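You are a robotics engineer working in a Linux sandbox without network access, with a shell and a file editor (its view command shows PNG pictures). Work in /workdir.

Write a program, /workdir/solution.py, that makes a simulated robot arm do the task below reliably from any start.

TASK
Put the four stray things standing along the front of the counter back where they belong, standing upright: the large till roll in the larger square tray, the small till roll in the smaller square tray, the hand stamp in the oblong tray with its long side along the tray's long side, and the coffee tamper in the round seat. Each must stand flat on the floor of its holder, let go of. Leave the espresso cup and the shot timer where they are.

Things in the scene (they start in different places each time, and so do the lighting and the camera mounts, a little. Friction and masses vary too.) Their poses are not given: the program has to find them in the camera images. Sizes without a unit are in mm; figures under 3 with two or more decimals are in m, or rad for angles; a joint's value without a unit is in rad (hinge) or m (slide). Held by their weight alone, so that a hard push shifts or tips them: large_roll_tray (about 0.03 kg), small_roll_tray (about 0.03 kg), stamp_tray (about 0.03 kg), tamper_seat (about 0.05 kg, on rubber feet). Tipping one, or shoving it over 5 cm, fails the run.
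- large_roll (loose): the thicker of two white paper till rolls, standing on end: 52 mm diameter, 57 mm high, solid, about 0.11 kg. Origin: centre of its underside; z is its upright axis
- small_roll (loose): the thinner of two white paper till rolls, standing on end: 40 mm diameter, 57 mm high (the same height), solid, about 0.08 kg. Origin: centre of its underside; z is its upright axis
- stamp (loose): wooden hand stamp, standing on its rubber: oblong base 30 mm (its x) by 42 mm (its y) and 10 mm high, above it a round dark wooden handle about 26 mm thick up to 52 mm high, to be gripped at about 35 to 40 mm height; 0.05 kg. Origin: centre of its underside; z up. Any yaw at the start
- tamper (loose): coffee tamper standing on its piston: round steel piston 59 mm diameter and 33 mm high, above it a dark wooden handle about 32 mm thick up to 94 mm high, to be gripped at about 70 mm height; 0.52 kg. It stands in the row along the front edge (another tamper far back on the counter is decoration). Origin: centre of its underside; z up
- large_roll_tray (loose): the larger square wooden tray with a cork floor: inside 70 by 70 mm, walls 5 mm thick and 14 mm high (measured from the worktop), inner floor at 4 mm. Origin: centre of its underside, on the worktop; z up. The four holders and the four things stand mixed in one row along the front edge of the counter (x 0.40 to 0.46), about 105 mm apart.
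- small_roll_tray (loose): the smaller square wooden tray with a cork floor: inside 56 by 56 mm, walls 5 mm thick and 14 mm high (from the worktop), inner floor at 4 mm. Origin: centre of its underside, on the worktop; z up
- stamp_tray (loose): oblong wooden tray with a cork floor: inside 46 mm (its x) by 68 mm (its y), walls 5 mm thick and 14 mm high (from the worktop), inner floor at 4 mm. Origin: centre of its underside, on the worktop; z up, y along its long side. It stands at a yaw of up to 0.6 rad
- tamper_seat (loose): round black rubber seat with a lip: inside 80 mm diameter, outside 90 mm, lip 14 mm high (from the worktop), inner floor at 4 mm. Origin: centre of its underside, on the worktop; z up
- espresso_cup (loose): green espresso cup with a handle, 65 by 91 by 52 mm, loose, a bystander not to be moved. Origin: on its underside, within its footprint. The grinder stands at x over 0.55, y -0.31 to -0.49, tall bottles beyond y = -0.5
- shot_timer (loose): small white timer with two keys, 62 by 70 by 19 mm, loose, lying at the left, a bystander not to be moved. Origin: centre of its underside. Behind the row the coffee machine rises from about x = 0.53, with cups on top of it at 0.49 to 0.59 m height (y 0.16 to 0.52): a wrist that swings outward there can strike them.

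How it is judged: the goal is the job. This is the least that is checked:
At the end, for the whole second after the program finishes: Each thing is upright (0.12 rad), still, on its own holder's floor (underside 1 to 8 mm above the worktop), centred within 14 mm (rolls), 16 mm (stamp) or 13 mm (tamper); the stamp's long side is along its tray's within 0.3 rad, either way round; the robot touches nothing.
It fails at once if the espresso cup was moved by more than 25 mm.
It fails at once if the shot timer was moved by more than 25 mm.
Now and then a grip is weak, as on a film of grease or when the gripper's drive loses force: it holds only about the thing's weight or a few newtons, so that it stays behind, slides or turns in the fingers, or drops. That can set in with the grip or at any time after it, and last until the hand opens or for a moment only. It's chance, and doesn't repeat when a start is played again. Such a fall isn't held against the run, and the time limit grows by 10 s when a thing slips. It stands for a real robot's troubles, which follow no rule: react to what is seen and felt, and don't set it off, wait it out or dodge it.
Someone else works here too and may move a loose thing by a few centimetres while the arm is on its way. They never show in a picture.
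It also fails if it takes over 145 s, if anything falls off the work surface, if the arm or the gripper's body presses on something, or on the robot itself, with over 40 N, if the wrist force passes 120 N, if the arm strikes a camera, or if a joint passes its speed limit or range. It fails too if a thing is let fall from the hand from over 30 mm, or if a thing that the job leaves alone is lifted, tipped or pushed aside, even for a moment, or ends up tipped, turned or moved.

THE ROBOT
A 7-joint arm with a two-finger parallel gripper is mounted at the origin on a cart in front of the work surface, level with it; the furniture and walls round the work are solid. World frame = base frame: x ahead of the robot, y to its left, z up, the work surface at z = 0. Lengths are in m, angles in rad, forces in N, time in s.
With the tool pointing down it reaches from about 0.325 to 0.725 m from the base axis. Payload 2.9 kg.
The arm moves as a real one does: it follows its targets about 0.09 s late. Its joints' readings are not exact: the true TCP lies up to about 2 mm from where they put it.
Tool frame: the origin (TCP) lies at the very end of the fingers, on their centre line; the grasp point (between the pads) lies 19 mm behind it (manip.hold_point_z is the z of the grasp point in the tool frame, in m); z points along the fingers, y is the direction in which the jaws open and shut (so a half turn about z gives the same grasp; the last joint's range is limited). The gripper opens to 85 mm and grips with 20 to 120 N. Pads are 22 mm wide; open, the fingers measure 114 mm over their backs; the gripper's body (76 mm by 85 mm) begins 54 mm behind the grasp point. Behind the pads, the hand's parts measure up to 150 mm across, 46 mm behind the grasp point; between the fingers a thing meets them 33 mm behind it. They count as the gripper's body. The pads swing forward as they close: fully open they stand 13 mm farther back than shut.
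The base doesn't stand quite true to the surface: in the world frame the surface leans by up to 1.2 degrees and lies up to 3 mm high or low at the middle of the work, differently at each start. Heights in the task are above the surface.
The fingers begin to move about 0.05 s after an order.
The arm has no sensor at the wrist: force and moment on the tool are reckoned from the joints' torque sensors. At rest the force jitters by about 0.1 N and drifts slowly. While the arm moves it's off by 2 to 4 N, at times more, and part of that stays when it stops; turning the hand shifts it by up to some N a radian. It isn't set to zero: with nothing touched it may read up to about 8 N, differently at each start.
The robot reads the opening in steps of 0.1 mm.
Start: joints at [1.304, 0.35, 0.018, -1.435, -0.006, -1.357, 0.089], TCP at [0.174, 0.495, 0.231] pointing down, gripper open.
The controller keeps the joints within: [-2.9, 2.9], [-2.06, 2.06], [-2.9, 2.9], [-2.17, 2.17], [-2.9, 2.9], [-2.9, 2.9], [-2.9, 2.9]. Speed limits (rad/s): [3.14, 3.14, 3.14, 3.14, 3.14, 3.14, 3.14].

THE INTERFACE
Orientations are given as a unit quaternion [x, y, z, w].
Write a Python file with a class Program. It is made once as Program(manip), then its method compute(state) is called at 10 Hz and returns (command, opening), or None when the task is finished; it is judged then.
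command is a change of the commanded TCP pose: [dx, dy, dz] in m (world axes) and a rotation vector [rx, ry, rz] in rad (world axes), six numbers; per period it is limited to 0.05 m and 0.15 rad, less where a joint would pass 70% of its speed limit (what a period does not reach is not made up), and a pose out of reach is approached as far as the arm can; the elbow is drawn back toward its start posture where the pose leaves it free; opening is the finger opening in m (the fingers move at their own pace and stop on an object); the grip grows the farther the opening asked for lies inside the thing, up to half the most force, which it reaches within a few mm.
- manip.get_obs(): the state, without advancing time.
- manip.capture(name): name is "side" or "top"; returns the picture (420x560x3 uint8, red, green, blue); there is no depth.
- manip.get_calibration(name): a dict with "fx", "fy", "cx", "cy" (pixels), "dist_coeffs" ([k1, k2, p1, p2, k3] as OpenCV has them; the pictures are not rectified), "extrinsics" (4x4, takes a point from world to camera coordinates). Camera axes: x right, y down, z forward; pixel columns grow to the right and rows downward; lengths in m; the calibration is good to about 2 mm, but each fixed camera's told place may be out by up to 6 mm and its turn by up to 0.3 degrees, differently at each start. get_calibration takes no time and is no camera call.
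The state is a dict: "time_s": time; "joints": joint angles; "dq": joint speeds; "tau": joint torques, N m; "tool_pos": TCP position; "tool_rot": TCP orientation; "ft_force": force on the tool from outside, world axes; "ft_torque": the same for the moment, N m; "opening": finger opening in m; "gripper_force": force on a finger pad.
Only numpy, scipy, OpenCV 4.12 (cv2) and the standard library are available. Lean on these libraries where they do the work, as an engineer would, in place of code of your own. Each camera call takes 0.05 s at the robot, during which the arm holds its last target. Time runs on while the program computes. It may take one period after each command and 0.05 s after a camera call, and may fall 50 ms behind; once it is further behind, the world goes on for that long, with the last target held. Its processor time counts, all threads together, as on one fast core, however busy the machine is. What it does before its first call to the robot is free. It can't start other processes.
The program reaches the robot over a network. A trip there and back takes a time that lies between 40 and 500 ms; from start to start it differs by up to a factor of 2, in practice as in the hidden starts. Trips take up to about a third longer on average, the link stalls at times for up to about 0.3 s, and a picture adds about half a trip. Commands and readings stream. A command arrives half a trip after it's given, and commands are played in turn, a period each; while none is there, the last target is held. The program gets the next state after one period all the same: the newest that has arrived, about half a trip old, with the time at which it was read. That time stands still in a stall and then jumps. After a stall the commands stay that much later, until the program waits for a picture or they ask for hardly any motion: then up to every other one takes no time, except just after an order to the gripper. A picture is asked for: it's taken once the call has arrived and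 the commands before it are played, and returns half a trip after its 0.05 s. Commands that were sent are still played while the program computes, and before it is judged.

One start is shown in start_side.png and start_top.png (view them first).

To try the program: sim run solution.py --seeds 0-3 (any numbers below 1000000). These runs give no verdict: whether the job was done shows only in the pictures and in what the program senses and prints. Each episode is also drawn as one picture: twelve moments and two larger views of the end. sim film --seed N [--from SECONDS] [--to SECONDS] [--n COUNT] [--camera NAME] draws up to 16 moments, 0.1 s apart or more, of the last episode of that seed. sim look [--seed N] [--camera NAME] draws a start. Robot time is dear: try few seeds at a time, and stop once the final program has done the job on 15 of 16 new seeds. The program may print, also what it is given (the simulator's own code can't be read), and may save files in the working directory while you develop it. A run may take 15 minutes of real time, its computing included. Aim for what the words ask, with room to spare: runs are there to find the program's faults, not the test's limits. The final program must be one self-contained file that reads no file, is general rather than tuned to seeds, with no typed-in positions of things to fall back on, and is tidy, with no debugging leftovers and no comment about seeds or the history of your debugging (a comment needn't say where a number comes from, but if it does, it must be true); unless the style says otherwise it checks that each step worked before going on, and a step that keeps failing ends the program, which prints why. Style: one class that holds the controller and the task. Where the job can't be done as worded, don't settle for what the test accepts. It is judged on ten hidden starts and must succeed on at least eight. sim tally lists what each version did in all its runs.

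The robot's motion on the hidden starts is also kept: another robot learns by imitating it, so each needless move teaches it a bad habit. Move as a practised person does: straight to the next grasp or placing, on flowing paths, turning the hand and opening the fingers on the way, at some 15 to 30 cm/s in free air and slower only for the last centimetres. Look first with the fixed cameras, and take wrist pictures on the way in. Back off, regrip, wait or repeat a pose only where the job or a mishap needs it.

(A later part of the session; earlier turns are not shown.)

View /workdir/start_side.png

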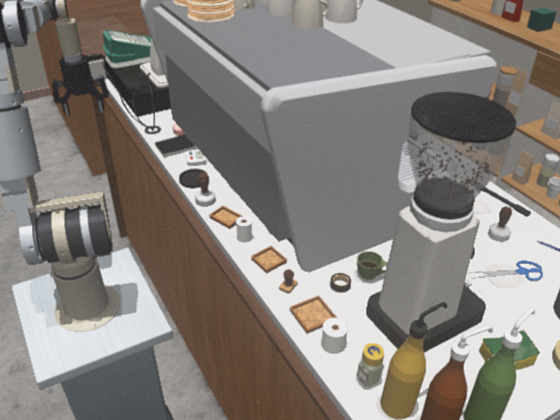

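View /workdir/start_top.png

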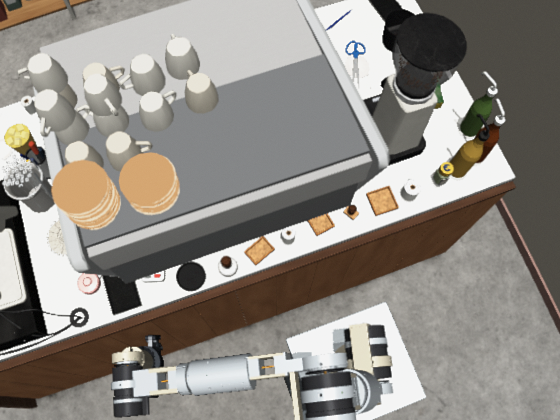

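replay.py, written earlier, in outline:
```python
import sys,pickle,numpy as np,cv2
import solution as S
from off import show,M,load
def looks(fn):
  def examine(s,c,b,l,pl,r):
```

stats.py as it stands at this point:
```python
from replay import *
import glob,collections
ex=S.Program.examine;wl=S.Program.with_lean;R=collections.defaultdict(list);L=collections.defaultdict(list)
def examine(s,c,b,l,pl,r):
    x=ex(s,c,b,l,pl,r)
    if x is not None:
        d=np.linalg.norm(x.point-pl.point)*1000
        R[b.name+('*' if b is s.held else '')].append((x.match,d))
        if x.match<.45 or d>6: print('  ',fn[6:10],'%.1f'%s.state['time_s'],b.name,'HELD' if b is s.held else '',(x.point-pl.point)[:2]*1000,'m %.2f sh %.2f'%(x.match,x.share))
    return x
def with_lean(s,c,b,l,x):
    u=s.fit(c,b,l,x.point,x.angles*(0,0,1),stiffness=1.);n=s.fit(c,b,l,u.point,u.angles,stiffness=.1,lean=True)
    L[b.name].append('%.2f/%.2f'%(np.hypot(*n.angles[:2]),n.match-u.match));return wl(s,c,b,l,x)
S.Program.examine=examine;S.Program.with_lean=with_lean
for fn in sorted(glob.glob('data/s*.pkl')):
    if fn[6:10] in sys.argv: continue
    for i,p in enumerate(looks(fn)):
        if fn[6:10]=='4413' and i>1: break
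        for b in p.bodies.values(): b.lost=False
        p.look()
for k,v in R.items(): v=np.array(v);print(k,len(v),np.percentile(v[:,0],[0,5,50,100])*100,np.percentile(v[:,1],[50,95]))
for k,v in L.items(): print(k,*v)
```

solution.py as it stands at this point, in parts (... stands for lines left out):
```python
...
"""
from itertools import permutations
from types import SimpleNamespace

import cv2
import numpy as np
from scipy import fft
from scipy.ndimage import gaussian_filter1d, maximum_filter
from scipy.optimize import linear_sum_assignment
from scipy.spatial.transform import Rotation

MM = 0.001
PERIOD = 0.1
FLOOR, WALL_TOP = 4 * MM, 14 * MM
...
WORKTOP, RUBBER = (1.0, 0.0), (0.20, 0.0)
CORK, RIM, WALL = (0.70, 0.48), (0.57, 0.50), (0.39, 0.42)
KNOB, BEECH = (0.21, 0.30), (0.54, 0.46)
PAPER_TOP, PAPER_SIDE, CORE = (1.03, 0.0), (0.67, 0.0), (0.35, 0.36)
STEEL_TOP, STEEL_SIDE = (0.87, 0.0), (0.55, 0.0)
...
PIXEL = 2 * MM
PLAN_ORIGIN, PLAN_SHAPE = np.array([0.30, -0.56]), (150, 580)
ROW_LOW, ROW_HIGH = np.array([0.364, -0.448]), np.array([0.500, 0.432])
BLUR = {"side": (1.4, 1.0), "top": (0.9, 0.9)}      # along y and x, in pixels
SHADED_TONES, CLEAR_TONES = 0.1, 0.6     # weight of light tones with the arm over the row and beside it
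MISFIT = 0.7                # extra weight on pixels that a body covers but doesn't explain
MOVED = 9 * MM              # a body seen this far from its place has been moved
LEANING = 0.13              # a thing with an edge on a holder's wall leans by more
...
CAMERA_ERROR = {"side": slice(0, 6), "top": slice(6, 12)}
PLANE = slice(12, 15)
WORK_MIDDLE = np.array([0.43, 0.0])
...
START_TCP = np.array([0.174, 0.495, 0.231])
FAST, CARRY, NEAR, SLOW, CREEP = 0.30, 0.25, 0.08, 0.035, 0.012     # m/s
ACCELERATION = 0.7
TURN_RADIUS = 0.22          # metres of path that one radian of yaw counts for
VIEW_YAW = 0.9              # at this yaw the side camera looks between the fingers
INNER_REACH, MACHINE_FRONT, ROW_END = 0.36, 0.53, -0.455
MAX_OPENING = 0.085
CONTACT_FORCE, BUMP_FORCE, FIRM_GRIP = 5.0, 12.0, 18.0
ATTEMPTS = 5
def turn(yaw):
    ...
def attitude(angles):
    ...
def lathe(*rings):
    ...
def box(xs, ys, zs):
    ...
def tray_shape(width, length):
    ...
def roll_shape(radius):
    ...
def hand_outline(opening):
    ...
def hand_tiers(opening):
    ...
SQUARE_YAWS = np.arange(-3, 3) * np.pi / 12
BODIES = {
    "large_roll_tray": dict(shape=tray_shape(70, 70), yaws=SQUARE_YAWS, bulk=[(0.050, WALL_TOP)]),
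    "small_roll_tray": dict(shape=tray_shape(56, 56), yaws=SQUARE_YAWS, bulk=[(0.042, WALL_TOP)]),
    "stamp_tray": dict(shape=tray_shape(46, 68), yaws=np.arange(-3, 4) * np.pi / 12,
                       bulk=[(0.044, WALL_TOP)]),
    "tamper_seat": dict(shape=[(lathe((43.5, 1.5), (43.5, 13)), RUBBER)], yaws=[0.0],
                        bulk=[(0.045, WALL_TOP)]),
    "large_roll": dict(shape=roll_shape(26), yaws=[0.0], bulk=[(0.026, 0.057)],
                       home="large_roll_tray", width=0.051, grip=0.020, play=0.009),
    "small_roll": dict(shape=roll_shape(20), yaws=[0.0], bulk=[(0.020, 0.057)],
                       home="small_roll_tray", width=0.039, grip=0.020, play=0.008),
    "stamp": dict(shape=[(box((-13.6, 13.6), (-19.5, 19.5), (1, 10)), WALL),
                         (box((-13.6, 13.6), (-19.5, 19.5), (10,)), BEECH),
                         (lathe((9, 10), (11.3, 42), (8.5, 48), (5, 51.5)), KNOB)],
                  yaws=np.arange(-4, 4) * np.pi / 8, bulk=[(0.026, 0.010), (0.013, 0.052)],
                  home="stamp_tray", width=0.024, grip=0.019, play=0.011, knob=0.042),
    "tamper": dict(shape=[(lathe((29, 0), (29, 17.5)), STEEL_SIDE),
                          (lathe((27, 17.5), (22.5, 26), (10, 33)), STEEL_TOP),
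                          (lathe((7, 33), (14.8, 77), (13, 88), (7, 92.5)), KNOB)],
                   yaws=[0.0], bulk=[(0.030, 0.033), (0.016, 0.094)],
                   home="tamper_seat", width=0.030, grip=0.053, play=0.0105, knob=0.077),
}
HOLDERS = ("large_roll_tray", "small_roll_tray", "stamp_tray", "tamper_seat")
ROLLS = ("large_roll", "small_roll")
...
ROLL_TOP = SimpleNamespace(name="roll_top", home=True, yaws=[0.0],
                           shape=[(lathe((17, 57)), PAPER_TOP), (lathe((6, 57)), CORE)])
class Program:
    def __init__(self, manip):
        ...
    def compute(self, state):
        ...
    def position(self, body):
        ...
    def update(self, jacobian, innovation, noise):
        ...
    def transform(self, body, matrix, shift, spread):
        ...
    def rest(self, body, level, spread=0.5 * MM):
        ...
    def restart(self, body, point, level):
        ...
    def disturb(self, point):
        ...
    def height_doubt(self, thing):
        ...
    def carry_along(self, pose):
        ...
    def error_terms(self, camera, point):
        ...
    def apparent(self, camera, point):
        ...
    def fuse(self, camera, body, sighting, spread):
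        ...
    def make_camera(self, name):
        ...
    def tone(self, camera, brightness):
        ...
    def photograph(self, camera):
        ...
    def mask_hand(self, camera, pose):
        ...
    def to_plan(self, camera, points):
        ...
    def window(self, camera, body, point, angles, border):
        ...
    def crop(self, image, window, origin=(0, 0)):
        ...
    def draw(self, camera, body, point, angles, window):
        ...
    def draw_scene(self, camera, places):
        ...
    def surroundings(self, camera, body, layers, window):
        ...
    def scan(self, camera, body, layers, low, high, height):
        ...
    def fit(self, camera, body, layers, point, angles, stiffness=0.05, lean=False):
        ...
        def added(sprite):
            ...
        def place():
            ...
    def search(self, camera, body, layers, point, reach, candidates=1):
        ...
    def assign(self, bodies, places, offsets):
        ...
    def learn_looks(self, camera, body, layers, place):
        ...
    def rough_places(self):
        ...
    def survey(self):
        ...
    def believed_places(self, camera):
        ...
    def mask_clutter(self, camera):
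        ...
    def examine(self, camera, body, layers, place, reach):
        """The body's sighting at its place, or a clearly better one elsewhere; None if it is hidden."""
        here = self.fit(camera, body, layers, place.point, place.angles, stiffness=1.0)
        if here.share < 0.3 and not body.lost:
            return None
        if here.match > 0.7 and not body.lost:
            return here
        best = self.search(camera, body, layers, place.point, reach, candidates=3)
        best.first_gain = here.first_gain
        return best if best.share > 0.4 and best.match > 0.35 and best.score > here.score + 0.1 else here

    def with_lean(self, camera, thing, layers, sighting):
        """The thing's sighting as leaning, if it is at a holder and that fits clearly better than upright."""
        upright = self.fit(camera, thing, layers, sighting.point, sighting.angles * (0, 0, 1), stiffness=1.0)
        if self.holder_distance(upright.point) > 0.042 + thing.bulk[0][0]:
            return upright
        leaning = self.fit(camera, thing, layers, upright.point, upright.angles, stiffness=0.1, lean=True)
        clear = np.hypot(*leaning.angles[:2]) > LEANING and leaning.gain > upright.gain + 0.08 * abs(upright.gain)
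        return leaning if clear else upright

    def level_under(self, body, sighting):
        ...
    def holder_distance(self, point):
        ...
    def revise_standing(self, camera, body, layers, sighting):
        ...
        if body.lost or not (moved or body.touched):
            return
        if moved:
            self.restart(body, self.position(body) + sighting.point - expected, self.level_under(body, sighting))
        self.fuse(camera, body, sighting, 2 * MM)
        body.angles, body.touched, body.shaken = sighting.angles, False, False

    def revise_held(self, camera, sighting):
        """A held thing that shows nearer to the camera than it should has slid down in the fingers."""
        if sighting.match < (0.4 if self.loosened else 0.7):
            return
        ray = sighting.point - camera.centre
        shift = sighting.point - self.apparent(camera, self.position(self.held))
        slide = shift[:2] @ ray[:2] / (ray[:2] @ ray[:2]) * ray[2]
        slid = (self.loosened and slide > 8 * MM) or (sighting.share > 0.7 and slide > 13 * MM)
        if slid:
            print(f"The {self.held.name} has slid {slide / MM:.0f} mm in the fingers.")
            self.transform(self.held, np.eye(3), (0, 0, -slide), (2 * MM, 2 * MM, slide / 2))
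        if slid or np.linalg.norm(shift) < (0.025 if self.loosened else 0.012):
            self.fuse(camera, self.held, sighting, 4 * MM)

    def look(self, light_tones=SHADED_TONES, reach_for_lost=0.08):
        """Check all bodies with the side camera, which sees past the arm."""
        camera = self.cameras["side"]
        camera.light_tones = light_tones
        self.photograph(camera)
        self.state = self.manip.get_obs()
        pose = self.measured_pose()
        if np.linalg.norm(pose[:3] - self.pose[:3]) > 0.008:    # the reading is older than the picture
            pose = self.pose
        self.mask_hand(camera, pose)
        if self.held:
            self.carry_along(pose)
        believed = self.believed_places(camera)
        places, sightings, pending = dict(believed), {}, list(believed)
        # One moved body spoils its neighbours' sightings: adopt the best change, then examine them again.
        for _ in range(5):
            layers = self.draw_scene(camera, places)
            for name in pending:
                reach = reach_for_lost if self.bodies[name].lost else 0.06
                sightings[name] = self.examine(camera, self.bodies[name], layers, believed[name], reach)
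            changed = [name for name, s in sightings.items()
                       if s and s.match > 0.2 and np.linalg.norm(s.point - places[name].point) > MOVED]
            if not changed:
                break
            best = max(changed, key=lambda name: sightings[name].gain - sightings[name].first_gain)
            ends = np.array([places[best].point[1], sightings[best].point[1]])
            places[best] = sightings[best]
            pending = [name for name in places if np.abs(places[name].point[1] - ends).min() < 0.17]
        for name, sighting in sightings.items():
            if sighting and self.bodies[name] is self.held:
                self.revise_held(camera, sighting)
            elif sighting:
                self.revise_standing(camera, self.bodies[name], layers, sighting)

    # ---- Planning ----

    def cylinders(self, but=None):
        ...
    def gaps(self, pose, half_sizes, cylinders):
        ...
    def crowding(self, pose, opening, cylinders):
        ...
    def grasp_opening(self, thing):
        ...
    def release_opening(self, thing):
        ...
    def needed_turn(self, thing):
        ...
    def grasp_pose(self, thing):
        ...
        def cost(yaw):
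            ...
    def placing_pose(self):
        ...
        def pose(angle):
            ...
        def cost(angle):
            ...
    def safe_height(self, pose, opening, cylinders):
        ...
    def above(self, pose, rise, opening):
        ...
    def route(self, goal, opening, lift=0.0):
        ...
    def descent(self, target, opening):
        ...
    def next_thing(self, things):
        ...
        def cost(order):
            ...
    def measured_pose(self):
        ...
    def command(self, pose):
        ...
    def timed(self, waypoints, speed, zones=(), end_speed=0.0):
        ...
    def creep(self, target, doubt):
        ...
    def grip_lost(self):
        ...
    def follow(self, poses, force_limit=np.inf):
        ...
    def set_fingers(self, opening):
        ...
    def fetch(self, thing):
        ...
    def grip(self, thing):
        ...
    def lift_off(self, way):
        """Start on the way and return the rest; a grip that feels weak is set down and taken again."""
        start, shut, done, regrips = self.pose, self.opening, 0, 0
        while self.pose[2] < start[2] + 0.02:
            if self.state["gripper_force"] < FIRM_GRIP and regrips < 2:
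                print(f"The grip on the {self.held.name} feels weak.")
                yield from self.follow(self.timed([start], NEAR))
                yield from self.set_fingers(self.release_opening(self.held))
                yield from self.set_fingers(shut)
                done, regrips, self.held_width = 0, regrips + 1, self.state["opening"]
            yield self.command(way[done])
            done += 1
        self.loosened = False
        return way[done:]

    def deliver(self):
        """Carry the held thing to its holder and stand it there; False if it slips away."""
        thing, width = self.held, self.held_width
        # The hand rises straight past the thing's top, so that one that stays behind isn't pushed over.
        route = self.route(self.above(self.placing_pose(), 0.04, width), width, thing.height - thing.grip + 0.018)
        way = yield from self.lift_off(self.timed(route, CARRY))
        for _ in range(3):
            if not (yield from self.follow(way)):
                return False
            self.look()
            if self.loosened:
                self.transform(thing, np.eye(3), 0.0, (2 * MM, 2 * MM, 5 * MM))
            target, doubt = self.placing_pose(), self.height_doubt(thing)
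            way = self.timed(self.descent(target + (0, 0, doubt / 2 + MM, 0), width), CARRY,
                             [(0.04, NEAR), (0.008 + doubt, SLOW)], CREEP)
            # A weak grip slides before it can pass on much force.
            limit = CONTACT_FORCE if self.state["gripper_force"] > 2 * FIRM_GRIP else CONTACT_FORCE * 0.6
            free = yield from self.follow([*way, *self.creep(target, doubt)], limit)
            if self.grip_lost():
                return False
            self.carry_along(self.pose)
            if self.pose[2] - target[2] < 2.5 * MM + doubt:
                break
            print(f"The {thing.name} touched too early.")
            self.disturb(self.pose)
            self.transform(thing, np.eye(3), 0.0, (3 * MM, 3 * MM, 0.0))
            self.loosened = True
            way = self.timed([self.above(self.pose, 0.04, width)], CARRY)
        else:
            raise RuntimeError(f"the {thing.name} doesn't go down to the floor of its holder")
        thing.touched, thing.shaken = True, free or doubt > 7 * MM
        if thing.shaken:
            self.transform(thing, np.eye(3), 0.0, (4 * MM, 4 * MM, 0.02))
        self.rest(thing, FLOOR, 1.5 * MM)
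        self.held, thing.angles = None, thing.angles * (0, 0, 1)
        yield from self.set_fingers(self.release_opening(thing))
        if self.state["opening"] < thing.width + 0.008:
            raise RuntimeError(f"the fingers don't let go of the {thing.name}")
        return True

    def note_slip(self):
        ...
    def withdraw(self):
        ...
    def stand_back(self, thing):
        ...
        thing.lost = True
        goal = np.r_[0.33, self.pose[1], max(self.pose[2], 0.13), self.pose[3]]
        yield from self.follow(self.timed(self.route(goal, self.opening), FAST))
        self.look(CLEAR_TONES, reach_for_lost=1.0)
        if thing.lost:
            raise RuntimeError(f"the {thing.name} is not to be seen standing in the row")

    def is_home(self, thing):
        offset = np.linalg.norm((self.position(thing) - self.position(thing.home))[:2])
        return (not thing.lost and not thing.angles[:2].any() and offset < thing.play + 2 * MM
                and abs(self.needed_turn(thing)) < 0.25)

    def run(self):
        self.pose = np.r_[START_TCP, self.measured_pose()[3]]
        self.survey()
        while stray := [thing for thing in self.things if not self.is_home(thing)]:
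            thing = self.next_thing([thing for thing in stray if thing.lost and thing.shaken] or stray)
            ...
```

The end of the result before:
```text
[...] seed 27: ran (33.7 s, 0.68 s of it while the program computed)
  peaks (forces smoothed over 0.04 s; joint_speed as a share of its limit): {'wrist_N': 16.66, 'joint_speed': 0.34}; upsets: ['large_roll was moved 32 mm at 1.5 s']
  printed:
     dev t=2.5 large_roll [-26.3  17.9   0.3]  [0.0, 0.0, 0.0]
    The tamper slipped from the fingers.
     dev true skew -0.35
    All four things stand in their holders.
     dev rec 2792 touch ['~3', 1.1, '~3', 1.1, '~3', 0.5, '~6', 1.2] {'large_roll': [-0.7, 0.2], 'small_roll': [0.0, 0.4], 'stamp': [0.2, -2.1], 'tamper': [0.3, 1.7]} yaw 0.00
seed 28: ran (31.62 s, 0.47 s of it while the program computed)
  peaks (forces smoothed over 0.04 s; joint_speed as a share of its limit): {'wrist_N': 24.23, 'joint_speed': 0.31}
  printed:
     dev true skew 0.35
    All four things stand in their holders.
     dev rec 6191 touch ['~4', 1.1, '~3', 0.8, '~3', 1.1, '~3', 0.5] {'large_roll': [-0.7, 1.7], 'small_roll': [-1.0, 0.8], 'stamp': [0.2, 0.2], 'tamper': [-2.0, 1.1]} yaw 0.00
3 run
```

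```bash
cd /workdir && export OMP_NUM_THREADS=1; python3 - <<'E'
s=open('solution.py').read()
def rep(a,b,n=1):
    global s
    assert s.count(a)==n,(s.count(a),a)
    s=s.replace(a,b)
rep('''        if here.match > 0.7 and not body.lost:
            return here
''','''        stayed = np.linalg.norm(here.point - place.point) < MOVED
        if stayed and here.match > 0.7 and not body.lost:
            return here
''')
rep('''        return best if best.share > 0.4 and best.match > 0.35 and best.score > here.score + 0.1 else here
''','''        better = best.score > here.score + (0.1 if stayed else 0.0)
        return best if better and best.share > 0.4 and best.match > 0.35 else here
''')
open('solution.py','w').write(s)
E
python3 replay.py 8233 n 14 16 | grep -E 'look|stamp_tray|large_roll '
cat > yawdata.py <<'E'
from replay import *
import glob,copy
out=[];tiles=[]
for fn in sorted(glob.glob('data/s*.pkl')):
    k=fn[6:10]
    if k in('6075','3763'): continue
    best=None
    for p in looks(fn):
        raw=p.manip.pics[0];st=p.bodies['stamp']
        if p.held is st or np.linalg.norm((p.position(st)-p.position(st.home))[:2])>.012: continue
        p.look();c=p.cameras['side'];pl=p.believed_places(c);L=p.draw_scene(c,pl)
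        s=p.fit(c,st,L,pl['stamp'].point,pl['stamp'].angles,stiffness=1.)
        if s.share>.9 and not st.lost:
            cc=copy.copy(c);cc.looks=dict(c.looks)
            best=(k,cc,pl,raw,p.state['time_s']);out.append(best)
    if best:
        k,c,pl,raw,t=best;im=cv2.remap(raw,*c.maps,cv2.INTER_CUBIC)[...,::-1];y,x=p.to_plan(c,pl['stamp'].point[None])[0].astype(int)
        tl=cv2.resize(im[y-25:y+27,x-25:x+40][::-1,::-1],None,fx=5,fy=5,interpolation=cv2.INTER_CUBIC);cv2.putText(tl,k,(3,18),0,.6,(0,160,0),2);tiles.append(tl)
pickle.dump(out,open('yaw.pkl','wb'));print(len(out),len(tiles))
while len(tiles)%6: tiles.append(tiles[0]*0)
cv2.imwrite('a.png',np.vstack([np.hstack(tiles[i:i+6]) for i in range(0,len(tiles),6)]))
E
python3 yawdata.py
```

View /workdir/a.png

```text
look 15.0 [ 452.1 -276.7   63.1 1525.6]
         stamp_tray [ 3.9 16. ] m 0.73 sh 0.58 g 162/90 ang [0.0, 0.0, -1.01] 
         large_roll [-8.1 22.3] m 1.05 sh 1.00 g 78/-12 ang [0.0, 0.0, 0.0] 
         stamp_tray [ 0.9 -0.4] m 0.93 sh 0.57 g 205/205 ang [0.0, 0.0, 0.52] 
         large_roll [-8.1 22.3] m 1.05 sh 1.00 g 78/-12 ang [0.0, 0.0, 0.0] 
   lean large_roll [0.04, -0.21, 0.0] m 1.05 -> 0.99
76 23
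```

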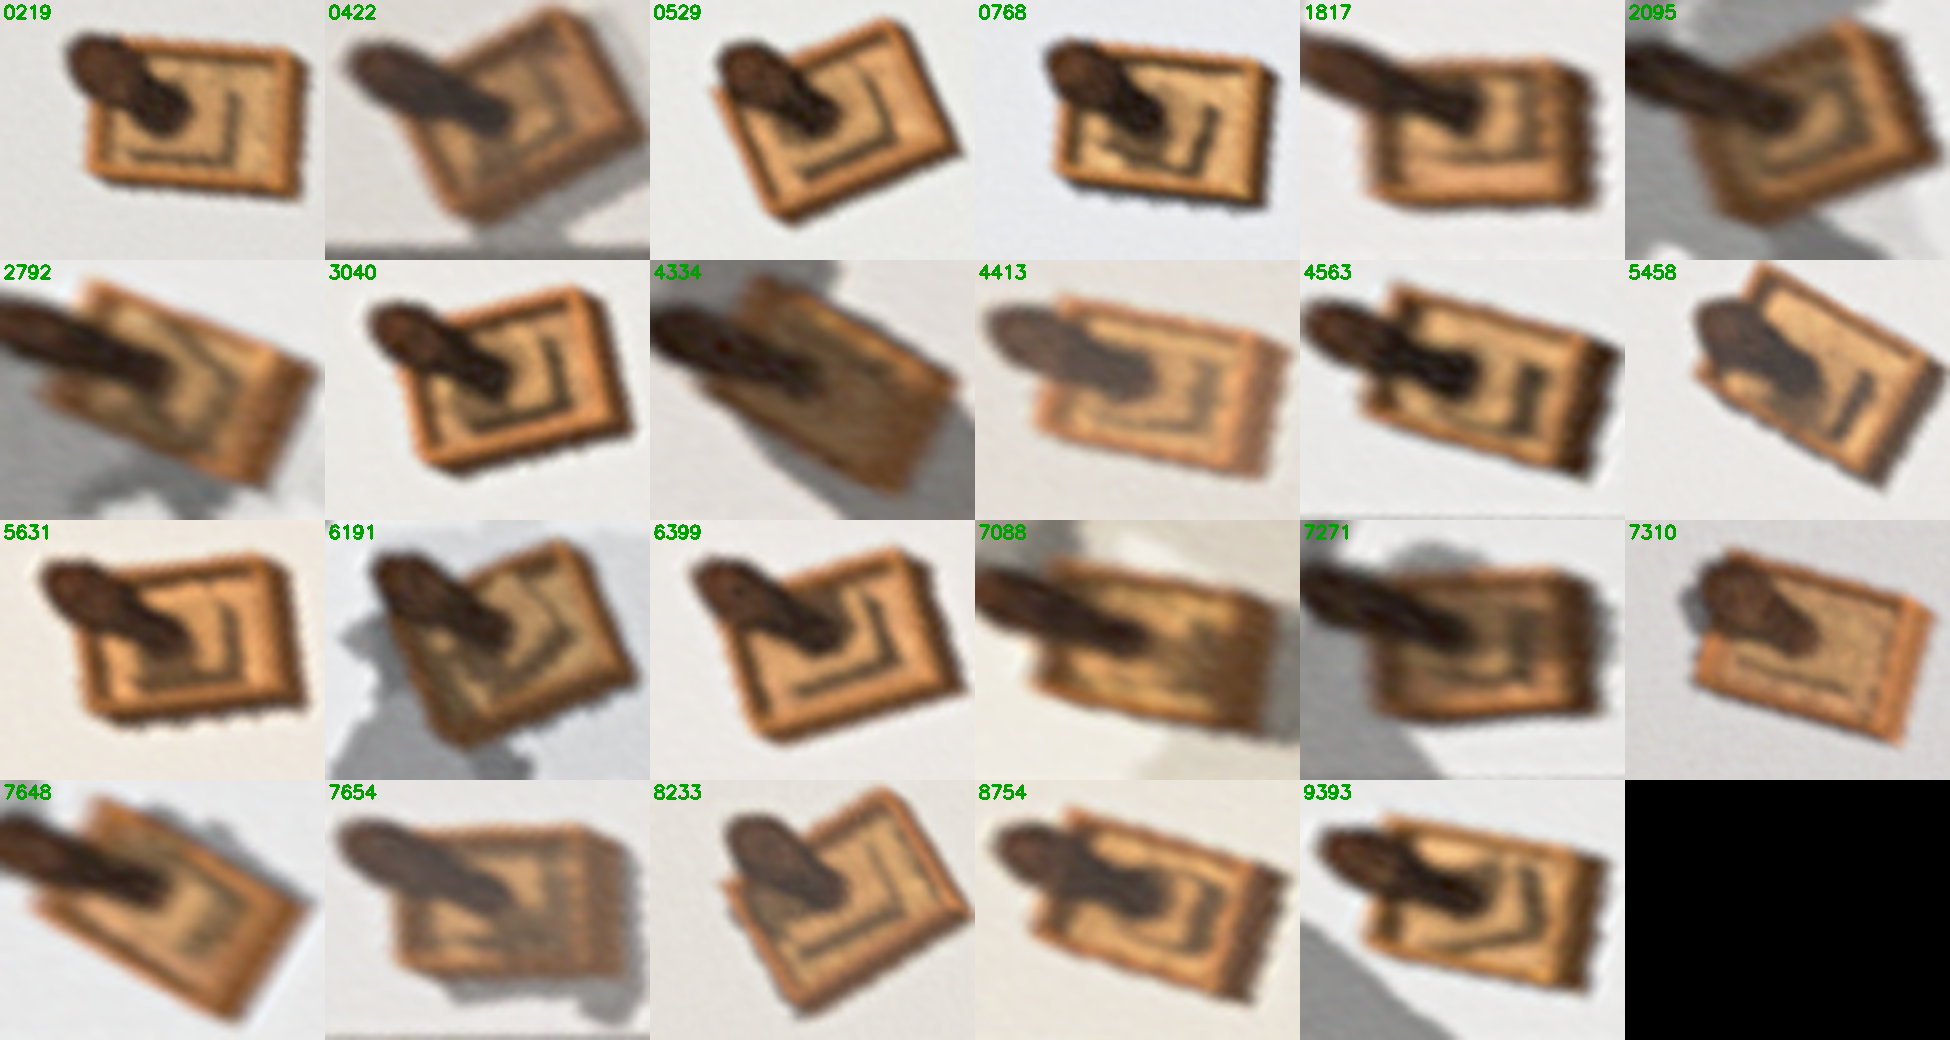

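```bash
cd /workdir && export OMP_NUM_THREADS=1; cat > yawexp.py <<'E'
import pickle,sys,numpy as np,cv2,solution as S
from scipy.ndimage import map_coordinates
from solution import MM,turn
D=pickle.load(open('yaw.pkl','rb'));P=S.Program.__new__(S.Program)
hx,hy,z=[float(a)*MM for a in sys.argv[1:4]];R=int(sys.argv[4])
def meas(c,point,yaw0):
    log=np.log(c.image[...,0]+.05);dark=cv2.morphologyEx(log,cv2.MORPH_BLACKHAT,cv2.getStructuringElement(cv2.MORPH_ELLIPSE,(7,7)))
    dark=np.sqrt(dark) if len(sys.argv)>5 else dark
    t=np.linspace(-.85,.85,12)[:,None]
    shifts=np.indices((2*R+1,2*R+1)).reshape(2,-1).T*.5-R*.5
    turns=np.arange(-16,16)*.05;sc=[]
    for a in turns:
        Rm=turn(yaw0+a);sx,sy,_=np.sign((c.centre-point)@Rm)
        pts=np.vstack([(sx*hx,0,z)+t*(0,hy,0),(0,sy*hy,z)+t*(hx,0,0)])@Rm.T+point
        px=P.to_plan(c,pts)[None]+shifts[:,None]
        sc.append(map_coordinates(dark,px.transpose(2,0,1),order=1).mean(1).max())
    sc=np.array(sc);return turns[sc.argmax()],sc.max(),sc[np.abs(turns)<.11].max()
import collections;O=collections.defaultdict(list)
for k,c,pl,raw,t in D:
    a,b,s=meas(c,pl['stamp'].point,pl['stamp_tray'].angles[2]);O[k].append('%5.2f(%.2f,x%.2f)'%(a,b,b/s))
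for k,v in O.items(): print(k,'*' if k in('2792','6191','9393','0768') else ' ',*v)
E
python3 yawexp.py 15 21 3 3; echo; python3 yawexp.py 15 21 3 3 s
```

```text
0219    0.00(0.31,x1.00)  0.00(0.31,x1.00)  0.00(0.31,x1.00)  0.00(0.31,x1.00)
0422    0.00(0.14,x1.00)  0.00(0.14,x1.00)  0.00(0.15,x1.00)  0.00(0.13,x1.00)  0.05(0.14,x1.00)
0529    0.00(0.37,x1.00)  0.00(0.37,x1.00)  0.00(0.37,x1.00)  0.00(0.38,x1.00)  0.00(0.37,x1.00)
0768 * -0.25(0.33,x1.09) -0.25(0.33,x1.10) -0.20(0.32,x1.09) -0.25(0.32,x1.11) -0.25(0.32,x1.09)
1817    0.00(0.23,x1.00)  0.00(0.23,x1.00)
2095   -0.05(0.19,x1.00)
2792 * -0.40(0.17,x1.42)
3040    0.00(0.41,x1.00)  0.00(0.40,x1.00)
4334    0.05(0.07,x1.00)
4413    0.10(0.27,x1.00)  0.10(0.25,x1.00)  0.10(0.24,x1.00)
4563    0.10(0.29,x1.00)  0.05(0.28,x1.00)  0.05(0.28,x1.00)  0.10(0.28,x1.00)
5458    0.05(0.25,x1.00)  0.10(0.24,x1.00)  0.05(0.25,x1.00)  0.10(0.24,x1.00)  0.10(0.25,x1.00)  0.10(0.24,x1.00)
5631    0.05(0.29,x1.00)  0.00(0.29,x1.00)
6191 *  0.35(0.21,x1.13)
6399    0.10(0.20,x1.00)  0.05(0.41,x1.00)  0.05(0.39,x1.00)  0.05(0.40,x1.00)  0.05(0.40,x1.00)
7088   -0.45(0.08,x1.66)
7271   -0.20(0.15,x1.04)
7310    0.00(0.15,x1.00)  0.00(0.14,x1.00)  0.00(0.15,x1.00)  0.00(0.14,x1.00)  0.00(0.14,x1.00)  0.00(0.15,x1.00)
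7648   -0.25(0.13,x1.05) -0.05(0.12,x1.00) -0.15(0.12,x1.01) -0.15(0.13,x1.02) -0.15(0.12,x1.01)
7654    0.75(0.13,x1.07)  0.25(0.15,x1.05)  0.30(0.14,x1.03)  0.75(0.14,x1.15)  0.75(0.13,x1.08)  0.75(0.13,x1.09)  0.75(0.13,x1.03)
8233   -0.05(0.33,x1.00) -0.05(0.33,x1.00) -0.05(0.33,x1.00) -0.05(0.33,x1.00)
8754   -0.30(0.28,x1.04) -0.30(0.27,x1.05)
9393 *  0.40(0.36,x1.35)  0.35(0.36,x1.29)  0.40(0.37,x1.30)

0219    0.00(0.55,x1.00)  0.00(0.56,x1.00)  0.00(0.56,x1.00)  0.00(0.56,x1.00)
0422    0.00(0.35,x1.00)  0.00(0.35,x1.00)  0.00(0.37,x1.00)  0.00(0.34,x1.00)  0.00(0.36,x1.00)
0529    0.00(0.60,x1.00)  0.00(0.60,x1.00)  0.00(0.61,x1.00)  0.00(0.61,x1.00)  0.00(0.61,x1.00)
0768 * -0.25(0.54,x1.09) -0.25(0.55,x1.10) -0.25(0.54,x1.10) -0.25(0.54,x1.11) -0.25(0.54,x1.09)
1817    0.05(0.47,x1.00)  0.00(0.47,x1.00)
2095   -0.05(0.43,x1.00)
2792 * -0.40(0.40,x1.25)
3040    0.00(0.63,x1.00)  0.00(0.62,x1.00)
4334    0.05(0.22,x1.00)
4413    0.10(0.51,x1.00)  0.05(0.49,x1.00)  0.05(0.48,x1.00)
4563    0.35(0.50,x1.02)  0.30(0.50,x1.02)  0.30(0.48,x1.00)  0.35(0.49,x1.02)
5458    0.05(0.43,x1.00)  0.10(0.43,x1.00)  0.10(0.42,x1.00)  0.10(0.42,x1.00)  0.10(0.43,x1.00)  0.10(0.43,x1.00)
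5631    0.00(0.51,x1.00)  0.00(0.52,x1.00)
6191 *  0.35(0.44,x1.11)
6399    0.10(0.42,x1.00)  0.05(0.63,x1.00)  0.05(0.62,x1.00)  0.05(0.63,x1.00)  0.05(0.63,x1.00)
7088   -0.45(0.25,x1.26)
7271   -0.20(0.38,x1.03)
7310    0.00(0.35,x1.00)  0.00(0.34,x1.00)  0.00(0.35,x1.00)  0.00(0.34,x1.00)  0.00(0.34,x1.00)  0.00(0.35,x1.00)
7648   -0.25(0.32,x1.06) -0.05(0.33,x1.00) -0.10(0.33,x1.00) -0.15(0.34,x1.01) -0.15(0.33,x1.01)
7654    0.10(0.34,x1.00)  0.25(0.37,x1.04)  0.30(0.36,x1.02)  0.75(0.35,x1.04)  0.25(0.34,x1.04)  0.25(0.33,x1.03)  0.15(0.34,x1.01)
8233   -0.05(0.57,x1.00) -0.05(0.57,x1.00) -0.05(0.57,x1.00) -0.05(0.57,x1.00)
8754   -0.30(0.50,x1.05) -0.40(0.49,x1.08)
9393 *  0.40(0.59,x1.28)  0.35(0.59,x1.19)  0.40(0.60,x1.22)
```

```bash
cd /workdir && export OMP_NUM_THREADS=1; cat > yawexp.py <<'E'
import pickle,sys,numpy as np,cv2,solution as S,itertools,collections
from scipy.ndimage import map_coordinates
from solution import MM,turn
D=pickle.load(open('yaw.pkl','rb'));P=S.Program.__new__(S.Program)
TRUE={'2792':-.35,'6191':.35,'9393':.35,'0768':-.2}
turns=np.arange(-14,15)*.05
def meas(c,point,yaw0,hx,hy,z,w,R,L,mode):
    log=np.log(c.image[...,0]+.05)
    t=np.linspace(-L,L,12)[:,None];shifts=np.indices((2*R+1,2*R+1)).reshape(2,-1).T*.5-R*.5;sc=[]
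    for a in turns:
        Rm=turn(yaw0+a);sx,sy,_=np.sign((c.centre-point)@Rm)
        pts=np.array([np.vstack([(sx*(hx+d),0,z)+t*(0,hy,0),(0,sy*(hy+d),z)+t*(hx,0,0)]) for d in (-w,0,w)]).reshape(-1,3)@Rm.T+point
        px=P.to_plan(c,pts)[None]+shifts[:,None]
        i,m,o=map_coordinates(log,px.transpose(2,0,1),order=1).reshape(len(shifts),3,-1).transpose(1,0,2)
        r=np.minimum(i,o)-m if mode&1 else (i+o)/2-m
        if mode&2: r=np.tanh(r/.15)
        sc.append(r.mean(1).max())
    sc=np.array(sc);return turns[sc.argmax()],sc.max(),sc[np.abs(turns)<.11].max()
if len(sys.argv)>1:
    v=eval(sys.argv[1]);O=collections.defaultdict(list)
    for k,c,pl,raw,t in D:
        a,b,s=meas(c,pl['stamp'].point,pl['stamp_tray'].angles[2],*[x*MM for x in v[:4]],*v[4:]);O[k].append('%5.2f(%.2f,+%.2f)'%(a,b,b-s))
    for k,v in O.items(): print(k,'*' if k in TRUE else ' ',*v)
else:
  last=list({d[0]:d for d in D}.values());res=[]
  for (hx,hy),z,w,R,L,mode in itertools.product([(15,21),(14,20)],[2,4.5],[3,4.5],[2,3],[.9],[0,1,2,3]):
    e=np.array([abs(meas(c,pl['stamp'].point,pl['stamp_tray'].angles[2],hx*MM,hy*MM,z*MM,w*MM,R,L,mode)[0]-TRUE.get(k,0)) for k,c,pl,raw,t in last])
    res.append((round(e.mean(),3),(e>.16).sum(),(hx,hy,z,w,R,L,mode)))
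  for r in sorted(res)[:14]: print(r)
E
python3 yawexp.py
```

```text
(np.float64(0.043), np.int64(0), (14, 20, 2, 3, 2, 0.9, 0))
(np.float64(0.043), np.int64(0), (15, 21, 2, 3, 2, 0.9, 2))
(np.float64(0.043), np.int64(0), (15, 21, 2, 3, 3, 0.9, 0))
(np.float64(0.048), np.int64(0), (14, 20, 2, 3, 3, 0.9, 0))
(np.float64(0.048), np.int64(0), (15, 21, 2, 3, 3, 0.9, 2))
(np.float64(0.05), np.int64(0), (14, 20, 2, 3, 2, 0.9, 2))
(np.float64(0.05), np.int64(1), (14, 20, 4.5, 3, 2, 0.9, 0))
(np.float64(0.052), np.int64(1), (14, 20, 4.5, 3, 2, 0.9, 2))
(np.float64(0.052), np.int64(1), (14, 20, 4.5, 3, 3, 0.9, 0))
(np.float64(0.054), np.int64(1), (14, 20, 4.5, 3, 3, 0.9, 2))
(np.float64(0.057), np.int64(0), (14, 20, 2, 3, 3, 0.9, 2))
(np.float64(0.057), np.int64(1), (14, 20, 4.5, 3, 2, 0.9, 3))
(np.float64(0.057), np.int64(1), (14, 20, 4.5, 3, 3, 0.9, 3))
(np.float64(0.057), np.int64(1), (14, 20, 4.5, 4.5, 2, 0.9, 0))
```

```bash
cd /workdir && export OMP_NUM_THREADS=1; python3 yawexp.py '(15,21,2,3,3,.9,0)'; echo; python3 yawexp.py '(15,21,2,3,3,.9,2)'; python3 replay.py 0768 l 10.3 15 | cut -c1-140
```

```text
0219    0.00(0.13,+0.00)  0.00(0.14,+0.00)  0.00(0.14,+0.00)  0.00(0.14,+0.00)
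0422    0.05(0.06,+0.00)  0.05(0.07,+0.00)  0.00(0.06,+0.00)  0.05(0.05,+0.00)  0.05(0.06,+0.00)
0529    0.00(0.20,+0.00)  0.00(0.20,+0.00)  0.00(0.19,+0.00)  0.00(0.20,+0.00)  0.00(0.20,+0.00)
0768 * -0.20(0.17,+0.04) -0.20(0.17,+0.04) -0.20(0.17,+0.04) -0.20(0.17,+0.04) -0.20(0.17,+0.04)
1817    0.00(0.11,+0.00)  0.00(0.11,+0.00)
2095   -0.05(0.07,+0.00)
2792 * -0.35(0.06,+0.04)
3040    0.00(0.17,+0.00)  0.00(0.17,+0.00)
4334   -0.05(0.04,+0.00)
4413    0.10(0.11,+0.00)  0.10(0.10,+0.00)  0.10(0.10,+0.00)
4563    0.35(0.08,+0.00)  0.35(0.08,+0.00)  0.05(0.08,+0.00)  0.10(0.08,+0.00)
5458    0.05(0.10,+0.00)  0.05(0.10,+0.00)  0.05(0.10,+0.00)  0.05(0.10,+0.00)  0.05(0.11,+0.00)  0.05(0.10,+0.00)
5631    0.00(0.13,+0.00)  0.00(0.12,+0.00)
6191 *  0.35(0.08,+0.03)
6399    0.10(0.09,+0.00)  0.00(0.16,+0.00)  0.05(0.16,+0.00)  0.05(0.16,+0.00)  0.05(0.16,+0.00)
7088    0.10(0.03,+0.00)
7271   -0.15(0.05,+0.00)
7310    0.00(0.09,+0.00)  0.00(0.08,+0.00)  0.00(0.09,+0.00)  0.05(0.08,+0.00)  0.00(0.09,+0.00)  0.00(0.09,+0.00)
7648   -0.50(0.07,+0.02) -0.05(0.05,+0.00) -0.10(0.04,+0.00) -0.05(0.05,+0.00) -0.05(0.04,+0.00)
7654    0.05(0.06,+0.00)  0.15(0.06,+0.00)  0.15(0.06,+0.00)  0.00(0.05,+0.00)  0.15(0.06,+0.00) -0.05(0.06,+0.00)  0.05(0.05,+0.00)
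8233   -0.05(0.17,+0.00) -0.05(0.17,+0.00) -0.05(0.17,+0.00) -0.10(0.17,+0.00)
8754    0.05(0.09,+0.00)  0.10(0.08,+0.00)
9393 *  0.40(0.14,+0.09)  0.35(0.14,+0.07)  0.35(0.15,+0.09)

0219    0.00(0.65,+0.00)  0.00(0.69,+0.00)  0.00(0.69,+0.00)  0.00(0.69,+0.00)
0422    0.05(0.38,+0.00)  0.05(0.40,+0.00)  0.00(0.36,+0.00)  0.00(0.34,+0.00)  0.05(0.36,+0.00)
0529    0.00(0.83,+0.00)  0.00(0.83,+0.00)  0.05(0.82,+0.00)  0.00(0.84,+0.00)  0.00(0.83,+0.00)
0768 * -0.20(0.77,+0.14) -0.20(0.78,+0.15) -0.20(0.77,+0.13) -0.20(0.77,+0.15) -0.20(0.79,+0.14)
1817    0.00(0.61,+0.00)  0.00(0.60,+0.00)
2095   -0.05(0.44,+0.00)
2792 * -0.35(0.34,+0.25)
3040    0.00(0.76,+0.00)  0.00(0.78,+0.00)
4334   -0.05(0.21,+0.00)
4413    0.10(0.59,+0.00)  0.10(0.55,+0.00)  0.10(0.53,+0.00)
4563    0.10(0.45,+0.00)  0.10(0.43,+0.00)  0.10(0.45,+0.00)  0.10(0.42,+0.00)
5458    0.10(0.49,+0.00)  0.05(0.48,+0.00)  0.05(0.49,+0.00)  0.10(0.50,+0.00)  0.10(0.52,+0.00)  0.10(0.50,+0.00)
5631    0.00(0.67,+0.00)  0.00(0.65,+0.00)
6191 *  0.30(0.47,+0.17)
6399    0.10(0.46,+0.00)  0.05(0.76,+0.00)  0.05(0.75,+0.00)  0.05(0.75,+0.00)  0.05(0.75,+0.00)
7088    0.10(0.22,+0.00)
7271   -0.15(0.29,+0.00)
7310    0.00(0.44,+0.00)  0.00(0.42,+0.00)  0.00(0.43,+0.00)  0.00(0.41,+0.00)  0.00(0.42,+0.00)  0.00(0.45,+0.00)
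7648   -0.50(0.36,+0.13) -0.05(0.30,+0.00) -0.10(0.26,+0.00) -0.05(0.27,+0.00) -0.05(0.26,+0.00)
7654    0.05(0.34,+0.00)  0.15(0.34,+0.01)  0.15(0.32,+0.01)  0.15(0.30,+0.00)  0.15(0.31,+0.01)  0.00(0.30,+0.00)  0.05(0.31,+0.00)
8233   -0.05(0.80,+0.00) -0.10(0.80,+0.00) -0.05(0.79,+0.00) -0.10(0.79,+0.00)
8754    0.05(0.49,+0.00)  0.10(0.46,+0.00)
9393 *  0.35(0.71,+0.42)  0.35(0.70,+0.34)  0.35(0.72,+0.40)
10.33 cmd [405.1 251.9  52.9 426.6] 62 meas [406.9 253.2  80.2] op 62.0 gf 0.0 [-0.4  0.6  2.7] None
10.43 cmd [405.1 251.9  45.7 426.6] 62 meas [406.5 253.   69.3] op 62.0 gf 0.0 [0.6 0.2 1.6] None
10.53 cmd [405.1 251.9  38.5 426.6] 62 meas [405.7 252.5  58.4] op 62.0 gf 0.0 [ 0.1 -0.2  0.8] None
10.62 cmd [405.1 251.9  31.2 426.6] 62 meas [405.5 252.4  51. ] op 62.0 gf 0.0 [0.4 0.3 1.5] None
10.73 cmd [405.1 251.9  24.3 426.6] 62 meas [405.4 252.3  42.9] op 62.0 gf 0.0 [0.5 0.9 1.7] None
10.83 cmd [405.1 251.9  21.4 426.6] 62 meas [405.4 252.3  36.2] op 62.0 gf 0.0 [0.7 1.4 1.7] None
10.92 cmd [405.1 251.9  21.4 426.6] 2 meas [405.3 252.2  30.3] op 62.0 gf 0.0 [1.7 0.8 1.7] None
11.03 cmd [405.1 251.9  21.4 426.6] 2 meas [405.  252.   23.7] op 62.0 gf 0.0 [0.3 1.6 1.4] None
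11.13 cmd [405.1 251.9  21.4 426.6] 2 meas [404.9 252.2  21.8] op 53.7 gf 0.0 [0.6 1.  1.9] None
11.23 cmd [405.1 251.9  21.4 426.6] 2 meas [404.9 252.5  21.5] op 38.9 gf 0.0 [0.7 1.  2. ] None
11.33 cmd [405.1 251.9  21.4 426.6] 2 meas [404.7 252.7  21.5] op 24.3 gf 51.5 [0.3 0.6 7.3] None
11.43 cmd [405.1 251.9  24.9 426.6] 2 meas [404.7 252.8  21.5] op 23.7 gf 58.4 [ 0.1  0.8 11.2] stamp
11.53 cmd [405.1 251.9  35.2 426.6] 2 meas [404.8 252.8  21.3] op 23.7 gf 59.7 [0.4 0.1 7.2] stamp
11.63 cmd [405.1 251.9  32.  426.6] 2 meas [404.8 252.7  21.1] op 25.6 gf 5.8 [0.1 0.8 1.6] stamp
11.73 cmd [405.1 251.9  24.6 426.6] 2 meas [402.9 250.8  25.1] op 26.0 gf 2.1 [ 0.7  1.2 -1.1] stamp
11.83 cmd [405.1 251.9  21.4 426.6] 2 meas [402.5 250.3  30.1] op 26.0 gf 2.0 [ 2.1  0.2 -0.1] stamp
11.93 cmd [405.1 251.9  21.4 426.6] 48 meas [403.  250.9  29.9] op 25.9 gf 3.1 [ 0.9 -0.4  1.8] stamp
12.03 cmd [405.1 251.9  21.4 426.6] 48 meas [405.5 252.8  27. ] op 25.9 gf 3.2 [1.1 0.3 0.9] stamp
12.13 cmd [405.1 251.9  21.4 426.6] 48 meas [406.7 253.7  24.6] op 34.2 gf 0.0 [0.4 0.4 1.1] stamp
12.23 cmd [405.1 251.9  21.4 426.6] 2 meas [406.8 253.5  23.5] op 47.5 gf 0.0 [0.3 0.  1.1] stamp
12.33 cmd [405.1 251.9  21.4 426.6] 2 meas [406.2 253.   22.7] op 48.0 gf 0.0 [0.6 0.5 1.4] stamp
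12.43 cmd [405.1 251.9  21.4 426.6] 2 meas [405.8 252.7  22.3] op 39.7 gf 0.0 [0.4 0.2 1.2] stamp
12.53 cmd [405.1 251.9  21.4 426.6] 2 meas [405.6 252.6  22. ] op 26.0 gf 1.2 [0.4 1.3 1.3] stamp
12.63 cmd [405.1 251.9  21.4 426.6] 2 meas [405.7 252.6  22.2] op 23.7 gf 58.5 [0.3 0.5 7.9] stamp
12.72 cmd [405.1 251.9  24.9 426.6] 2 meas [405.7 252.6  22.2] op 23.7 gf 58.5 [0.3 0.5 8.1] stamp
12.83 cmd [405.1 251.9  35.2 426.6] 2 meas [405.7 252.6  22.2] op 23.7 gf 58.6 [0.3 0.4 9.1] stamp
12.93 cmd [405.2 251.6  52.4 427.2] 2 meas [405.7 252.6  22.2] op 23.7 gf 58.7 [0.2 0.6 9.5] stamp
13.03 cmd [405.4 248.5  71.6 433.9] 2 meas [402.7 250.4  24.5] op 23.7 gf 58.7 [ 0.9  0.6 -1.2] stamp
13.13 cmd [406.3 239.1  88.9 454.3] 2 meas [401.5 249.1  36.7] op 23.7 gf 58.7 [-0.7 -0.5 -0.4] stamp
13.23 cmd [407.5 225.  108.  485. ] 2 meas [402.  249.3  54.6] op 23.7 gf 58.7 [0.9 1.2 0.1] stamp
13.33 cmd [408.7 210.9 126.1 515.5] 2 meas [402.7 244.7  73.1] op 23.7 gf 58.7 [ 0.2  1.1 -0.6] stamp
13.43 cmd [409.8 198.3 137.5 542.7] 2 meas [403.3 235.5  89.6] op 23.7 gf 58.7 [0.7 2.1 0. ] stamp
13.53 cmd [411.1 183.5 141.8 574.9] 2 meas [404.7 221.1 109.8] op 23.7 gf 58.7 [ 0.4  1.1 -1. ] stamp
13.63 cmd [412.9 162.6 142.4 620.2] 2 meas [406.5 207.6 125.6] op 23.7 gf 58.7 [ 1.   0.2 -0.6] stamp
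13.73 cmd [414.8 140.3 142.4 668.6] 2 meas [408.5 194.9 135.2] op 23.7 gf 58.7 [ 0.   2.2 -0.2] stamp
13.83 cmd [416.8 118.  142.2 716.9] 2 meas [412.4 179.4 140.4] op 23.7 gf 58.7 [-0.2  1.1  2. ] stamp
13.93 cmd [418.7  95.7 140.6 765.2] 2 meas [414.1 157.6 141.1] op 23.7 gf 58.7 [-0.5  1.7  1.4] stamp
14.03 cmd [420.6  73.6 137.6 813.2] 2 meas [415.3 136.5 141.2] op 23.7 gf 58.7 [-0.1  0.9  0.7] stamp
14.13 cmd [422.5  51.4 134.4 861.1] 2 meas [417.7 111.8 140.6] op 23.7 gf 58.7 [-0.2  1.1  0.6] stamp
14.22 cmd [424.5  29.3 131.2 909.1] 2 meas [419.8  91.  138.9] op 23.7 gf 58.7 [-0.1  1.7 -0.6] stamp
14.33 cmd [426.4   7.2 128.  957.1] 2 meas [421.9  66.8 136. ] op 23.7 gf 58.7 [ 0.4  1.9 -0.7] stamp
14.43 cmd [ 428.3  -14.9  124.8 1005. ] 2 meas [424.1  44.8 134.2] op 23.7 gf 58.7 [ 0.6  1.3 -0.1] stamp
14.53 cmd [ 430.2  -37.   121.6 1053. ] 2 meas [426.4  22.7 132.2] op 23.7 gf 58.7 [-0.4  0.7 -0.4] stamp
14.63 cmd [ 432.1  -59.2  118.4 1101. ] 2 meas [428.1   0.6 129. ] op 23.7 gf 58.7 [0.8 1.4 0.4] stamp
14.73 cmd [ 434.1  -81.3  115.2 1148.9] 2 meas [428.3 -21.6 124.7] op 23.7 gf 58.7 [-0.6  1.   0.3] stamp
14.83 cmd [ 436.  -103.4  112.  1196.9] 2 meas [428.  -43.6 120.3] op 23.7 gf 58.7 [0.  0.4 1.3] stamp
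14.93 cmd [ 437.9 -125.5  108.8 1244.8] 2 meas [429.8 -63.8 117.3] op 23.7 gf 58.7 [0.3 1.3 0.9] stamp
```

```bash
cd /workdir && export OMP_NUM_THREADS=1; python3 - <<'E'
s=open('solution.py').read()
def rep(a,b,n=1):
    global s
    assert s.count(a)==n,(s.count(a),a)
    s=s.replace(a,b)
rep("import gaussian_filter1d, maximum_filter","import gaussian_filter1d, map_coordinates, maximum_filter")
rep('''        upright = self.fit(camera, thing, layers, sighting.point, sighting.angles * (0, 0, 1), stiffness=1.0)
        if self.holder_distance(upright.point) > 0.042 + thing.bulk[0][0]:
            return upright
''','''        at_holder = self.holder_distance(sighting.point) < 0.042 + thing.bulk[0][0]
        upright = self.fit(camera, thing, layers, sighting.point, sighting.angles * (0, 0, 1),
                           stiffness=1.0 if at_holder else 0.05)
        if not at_holder:
            return upright
''')
rep('''    def revise_held(self''','''    def revise_stamp_yaw(self, camera, layers, point):
        """On cork, the stamp's base shows only by the dark line along the two sides that face the camera."""
        stamp = self.bodies["stamp"]
        window = self.window(camera, stamp, point, stamp.angles, 9)
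        weight = self.surroundings(camera, stamp, layers, window)[2]
        shade = np.log(self.crop(camera.image, window)[..., 0] + 0.05)
        along = np.linspace(-0.9, 0.9, 12)[:, None]
        shifts = np.indices((7, 7)).reshape(2, -1, 1, 1).T / 2 - 1.5
        turns, scores, seen = np.arange(-14, 15) * 0.05, [], []
        for rotation in map(turn, stamp.angles[2] + turns):
            x, y, _ = np.sign((camera.centre - point) @ rotation)
            lines = MM * np.vstack([[(x * (15 + out), 0, 2) + along * (0, 21, 0),
                                     (0, y * (21 + out), 2) + along * (15, 0, 0)] for out in (-3, 0, 3)])
            pixels = self.to_plan(camera, lines.reshape(-1, 3) @ rotation.T + point) - window[0]
            pixels = (pixels.reshape(3, -1, 1, 2) + shifts).transpose(3, 0, 1, 2)
            inner, edge, outer = map_coordinates(shade, pixels, order=1)
            scores.append(np.tanh(((inner + outer) / 2 - edge) / 0.15).mean(axis=0).max())
            seen.append(map_coordinates(weight, pixels, order=1).mean())
        if np.mean(seen) > 0.9 and max(scores) > np.max(scores, where=abs(turns) < 0.11, initial=0) + 0.12:
            print("The stamp has turned.")
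            stamp.angles = stamp.angles + (0, 0, turns[np.argmax(scores)])

    def revise_held(self''')
rep('''                self.revise_standing(camera, self.bodies[name], layers, sighting)
''','''                self.revise_standing(camera, self.bodies[name], layers, sighting)
                if name == "stamp" and self.is_seated(self.bodies[name]):
                    self.revise_stamp_yaw(camera, layers, sighting.point)
''')
rep('''    def is_home(self, thing):
        offset = np.linalg.norm((self.position(thing) - self.position(thing.home))[:2])
        return (not thing.lost and not thing.angles[:2].any() and offset < thing.play + 2 * MM
                and abs(self.needed_turn(thing)) < 0.25)
''','''    def is_seated(self, thing):
        offset = np.linalg.norm((self.position(thing) - self.position(thing.home))[:2])
        return not thing.lost and not thing.angles[:2].any() and offset < thing.play + 2 * MM

    def is_home(self, thing):
        return self.is_seated(thing) and abs(self.needed_turn(thing)) < 0.18
''')
rep('''        """Start on the way and return the rest; a grip that feels weak is set down and taken again."""
''','''        """Start on the way and return the rest; a grip that feels weak is set down and taken again.

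        The stamp may have turned by then and needs another look, so it is left standing and None is returned.
        """
''')
rep('''                yield from self.set_fingers(shut)
''','''                if self.held.name == "stamp":
                    return None
                yield from self.set_fingers(shut)
''')
rep("            if not (yield from self.follow(way)):\n                return False\n            self.look()","            if way is None or not (yield from self.follow(way)):\n                return False\n            self.look()")
open('solution.py','w').write(s)
E
cat > yawchk.py <<'E'
from replay import *
import glob,time,io,contextlib
f=S.Program.revise_stamp_yaw
def g(s,c,l,pt):
    st=s.bodies['stamp'];a=st.angles[2];t=time.process_time()
    def tr(fr,ev,arg):
        if fr.f_code is f.__code__:
            def loc(fr,ev,arg):
                if ev=='return': L=fr.f_locals;sc=np.array(L['scores']);out.append('%5.2f(+%.2f v%.2f)%s'%(L['turns'][sc.argmax()],sc.max()-sc[abs(L['turns'])<.11].max(),np.mean(L['seen']),'!' if st.angles[2]!=a else ''))
                return loc
            return loc
    sys.settrace(tr);f(s,c,l,pt);sys.settrace(None);T.append(time.process_time()-t)
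S.Program.revise_stamp_yaw=g;T=[]
for fn in sorted(glob.glob('data/s*.pkl')):
    out=[]
    with contextlib.redirect_stdout(io.StringIO()):
        for p in looks(fn): p.look()
    print(fn[6:10],*out)
print(np.mean(T))
E
python3 yawchk.py
```

```text
0219  0.00(+0.00 v1.00)  0.00(+0.00 v1.00)  0.00(+0.00 v1.00)  0.00(+0.00 v1.00)
0422  0.05(+0.00 v1.00)  0.05(+0.00 v1.00)  0.00(+0.00 v1.00)  0.05(+0.00 v1.00)  0.05(+0.00 v1.00)
0529  0.00(+0.00 v1.00)  0.00(+0.00 v1.00)  0.05(+0.00 v1.00)  0.00(+0.00 v1.00)  0.00(+0.00 v1.00)
0768 -0.20(+0.13 v1.00)! -0.20(+0.14 v1.00)! -0.20(+0.12 v1.00) -0.20(+0.14 v1.00)! -0.20(+0.14 v1.00)!
1817  0.05(+0.00 v0.50)  0.05(+0.00 v1.00)  0.00(+0.00 v1.00)  0.05(+0.00 v0.80)
2095  0.00(+0.00 v1.00)
2792 -0.40(+0.25 v1.00)!
3040  0.00(+0.00 v0.97)  0.00(+0.00 v1.00)  0.00(+0.00 v1.00)
3763  0.10(+0.00 v1.00)
4334 -0.10(+0.00 v1.00)
4413  0.10(+0.00 v1.00)  0.10(+0.00 v1.00)  0.10(+0.00 v1.00)
4563  0.10(+0.00 v1.00)  0.10(+0.00 v1.00)  0.40(+0.00 v0.98)  0.10(+0.00 v1.00)  0.10(+0.00 v1.00)
5458  0.05(+0.00 v1.00)  0.05(+0.00 v1.00)  0.05(+0.00 v1.00)  0.10(+0.00 v1.00)  0.05(+0.00 v1.00)  0.10(+0.00 v1.00)
5631  0.00(+0.00 v1.00)  0.00(+0.00 v1.00)
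6075  0.10(+0.00 v1.00)  0.05(+0.00 v1.00)
6191  0.30(+0.17 v1.00)!
6399  0.05(+0.00 v1.00)  0.05(+0.00 v0.92)  0.05(+0.00 v1.00)  0.05(+0.00 v1.00)  0.05(+0.00 v1.00)
7088  0.10(+0.00 v1.00)
7271 -0.10(+0.00 v1.00)
7310  0.00(+0.00 v1.00)  0.00(+0.00 v1.00)  0.00(+0.00 v1.00)  0.00(+0.00 v1.00)  0.00(+0.00 v1.00)  0.00(+0.00 v1.00)
7648 -0.50(+0.11 v0.76) -0.05(+0.00 v1.00) -0.05(+0.00 v1.00)  0.00(+0.00 v1.00) -0.05(+0.00 v1.00)
7654  0.05(+0.00 v1.00)  0.05(+0.00 v1.00)  0.20(+0.02 v1.00) -0.05(+0.00 v1.00)  0.00(+0.00 v1.00) -0.05(+0.00 v1.00)  0.05(+0.00 v1.00)
8233 -0.05(+0.00 v1.00) -0.05(+0.00 v1.00) -0.05(+0.00 v1.00) -0.10(+0.00 v1.00)
8754  0.05(+0.00 v1.00)  0.05(+0.00 v1.00)  0.10(+0.00 v1.00)
9393  0.35(+0.42 v1.00)!  0.35(+0.32 v1.00)!  0.35(+0.36 v1.00)!
0.007782124083333368
```

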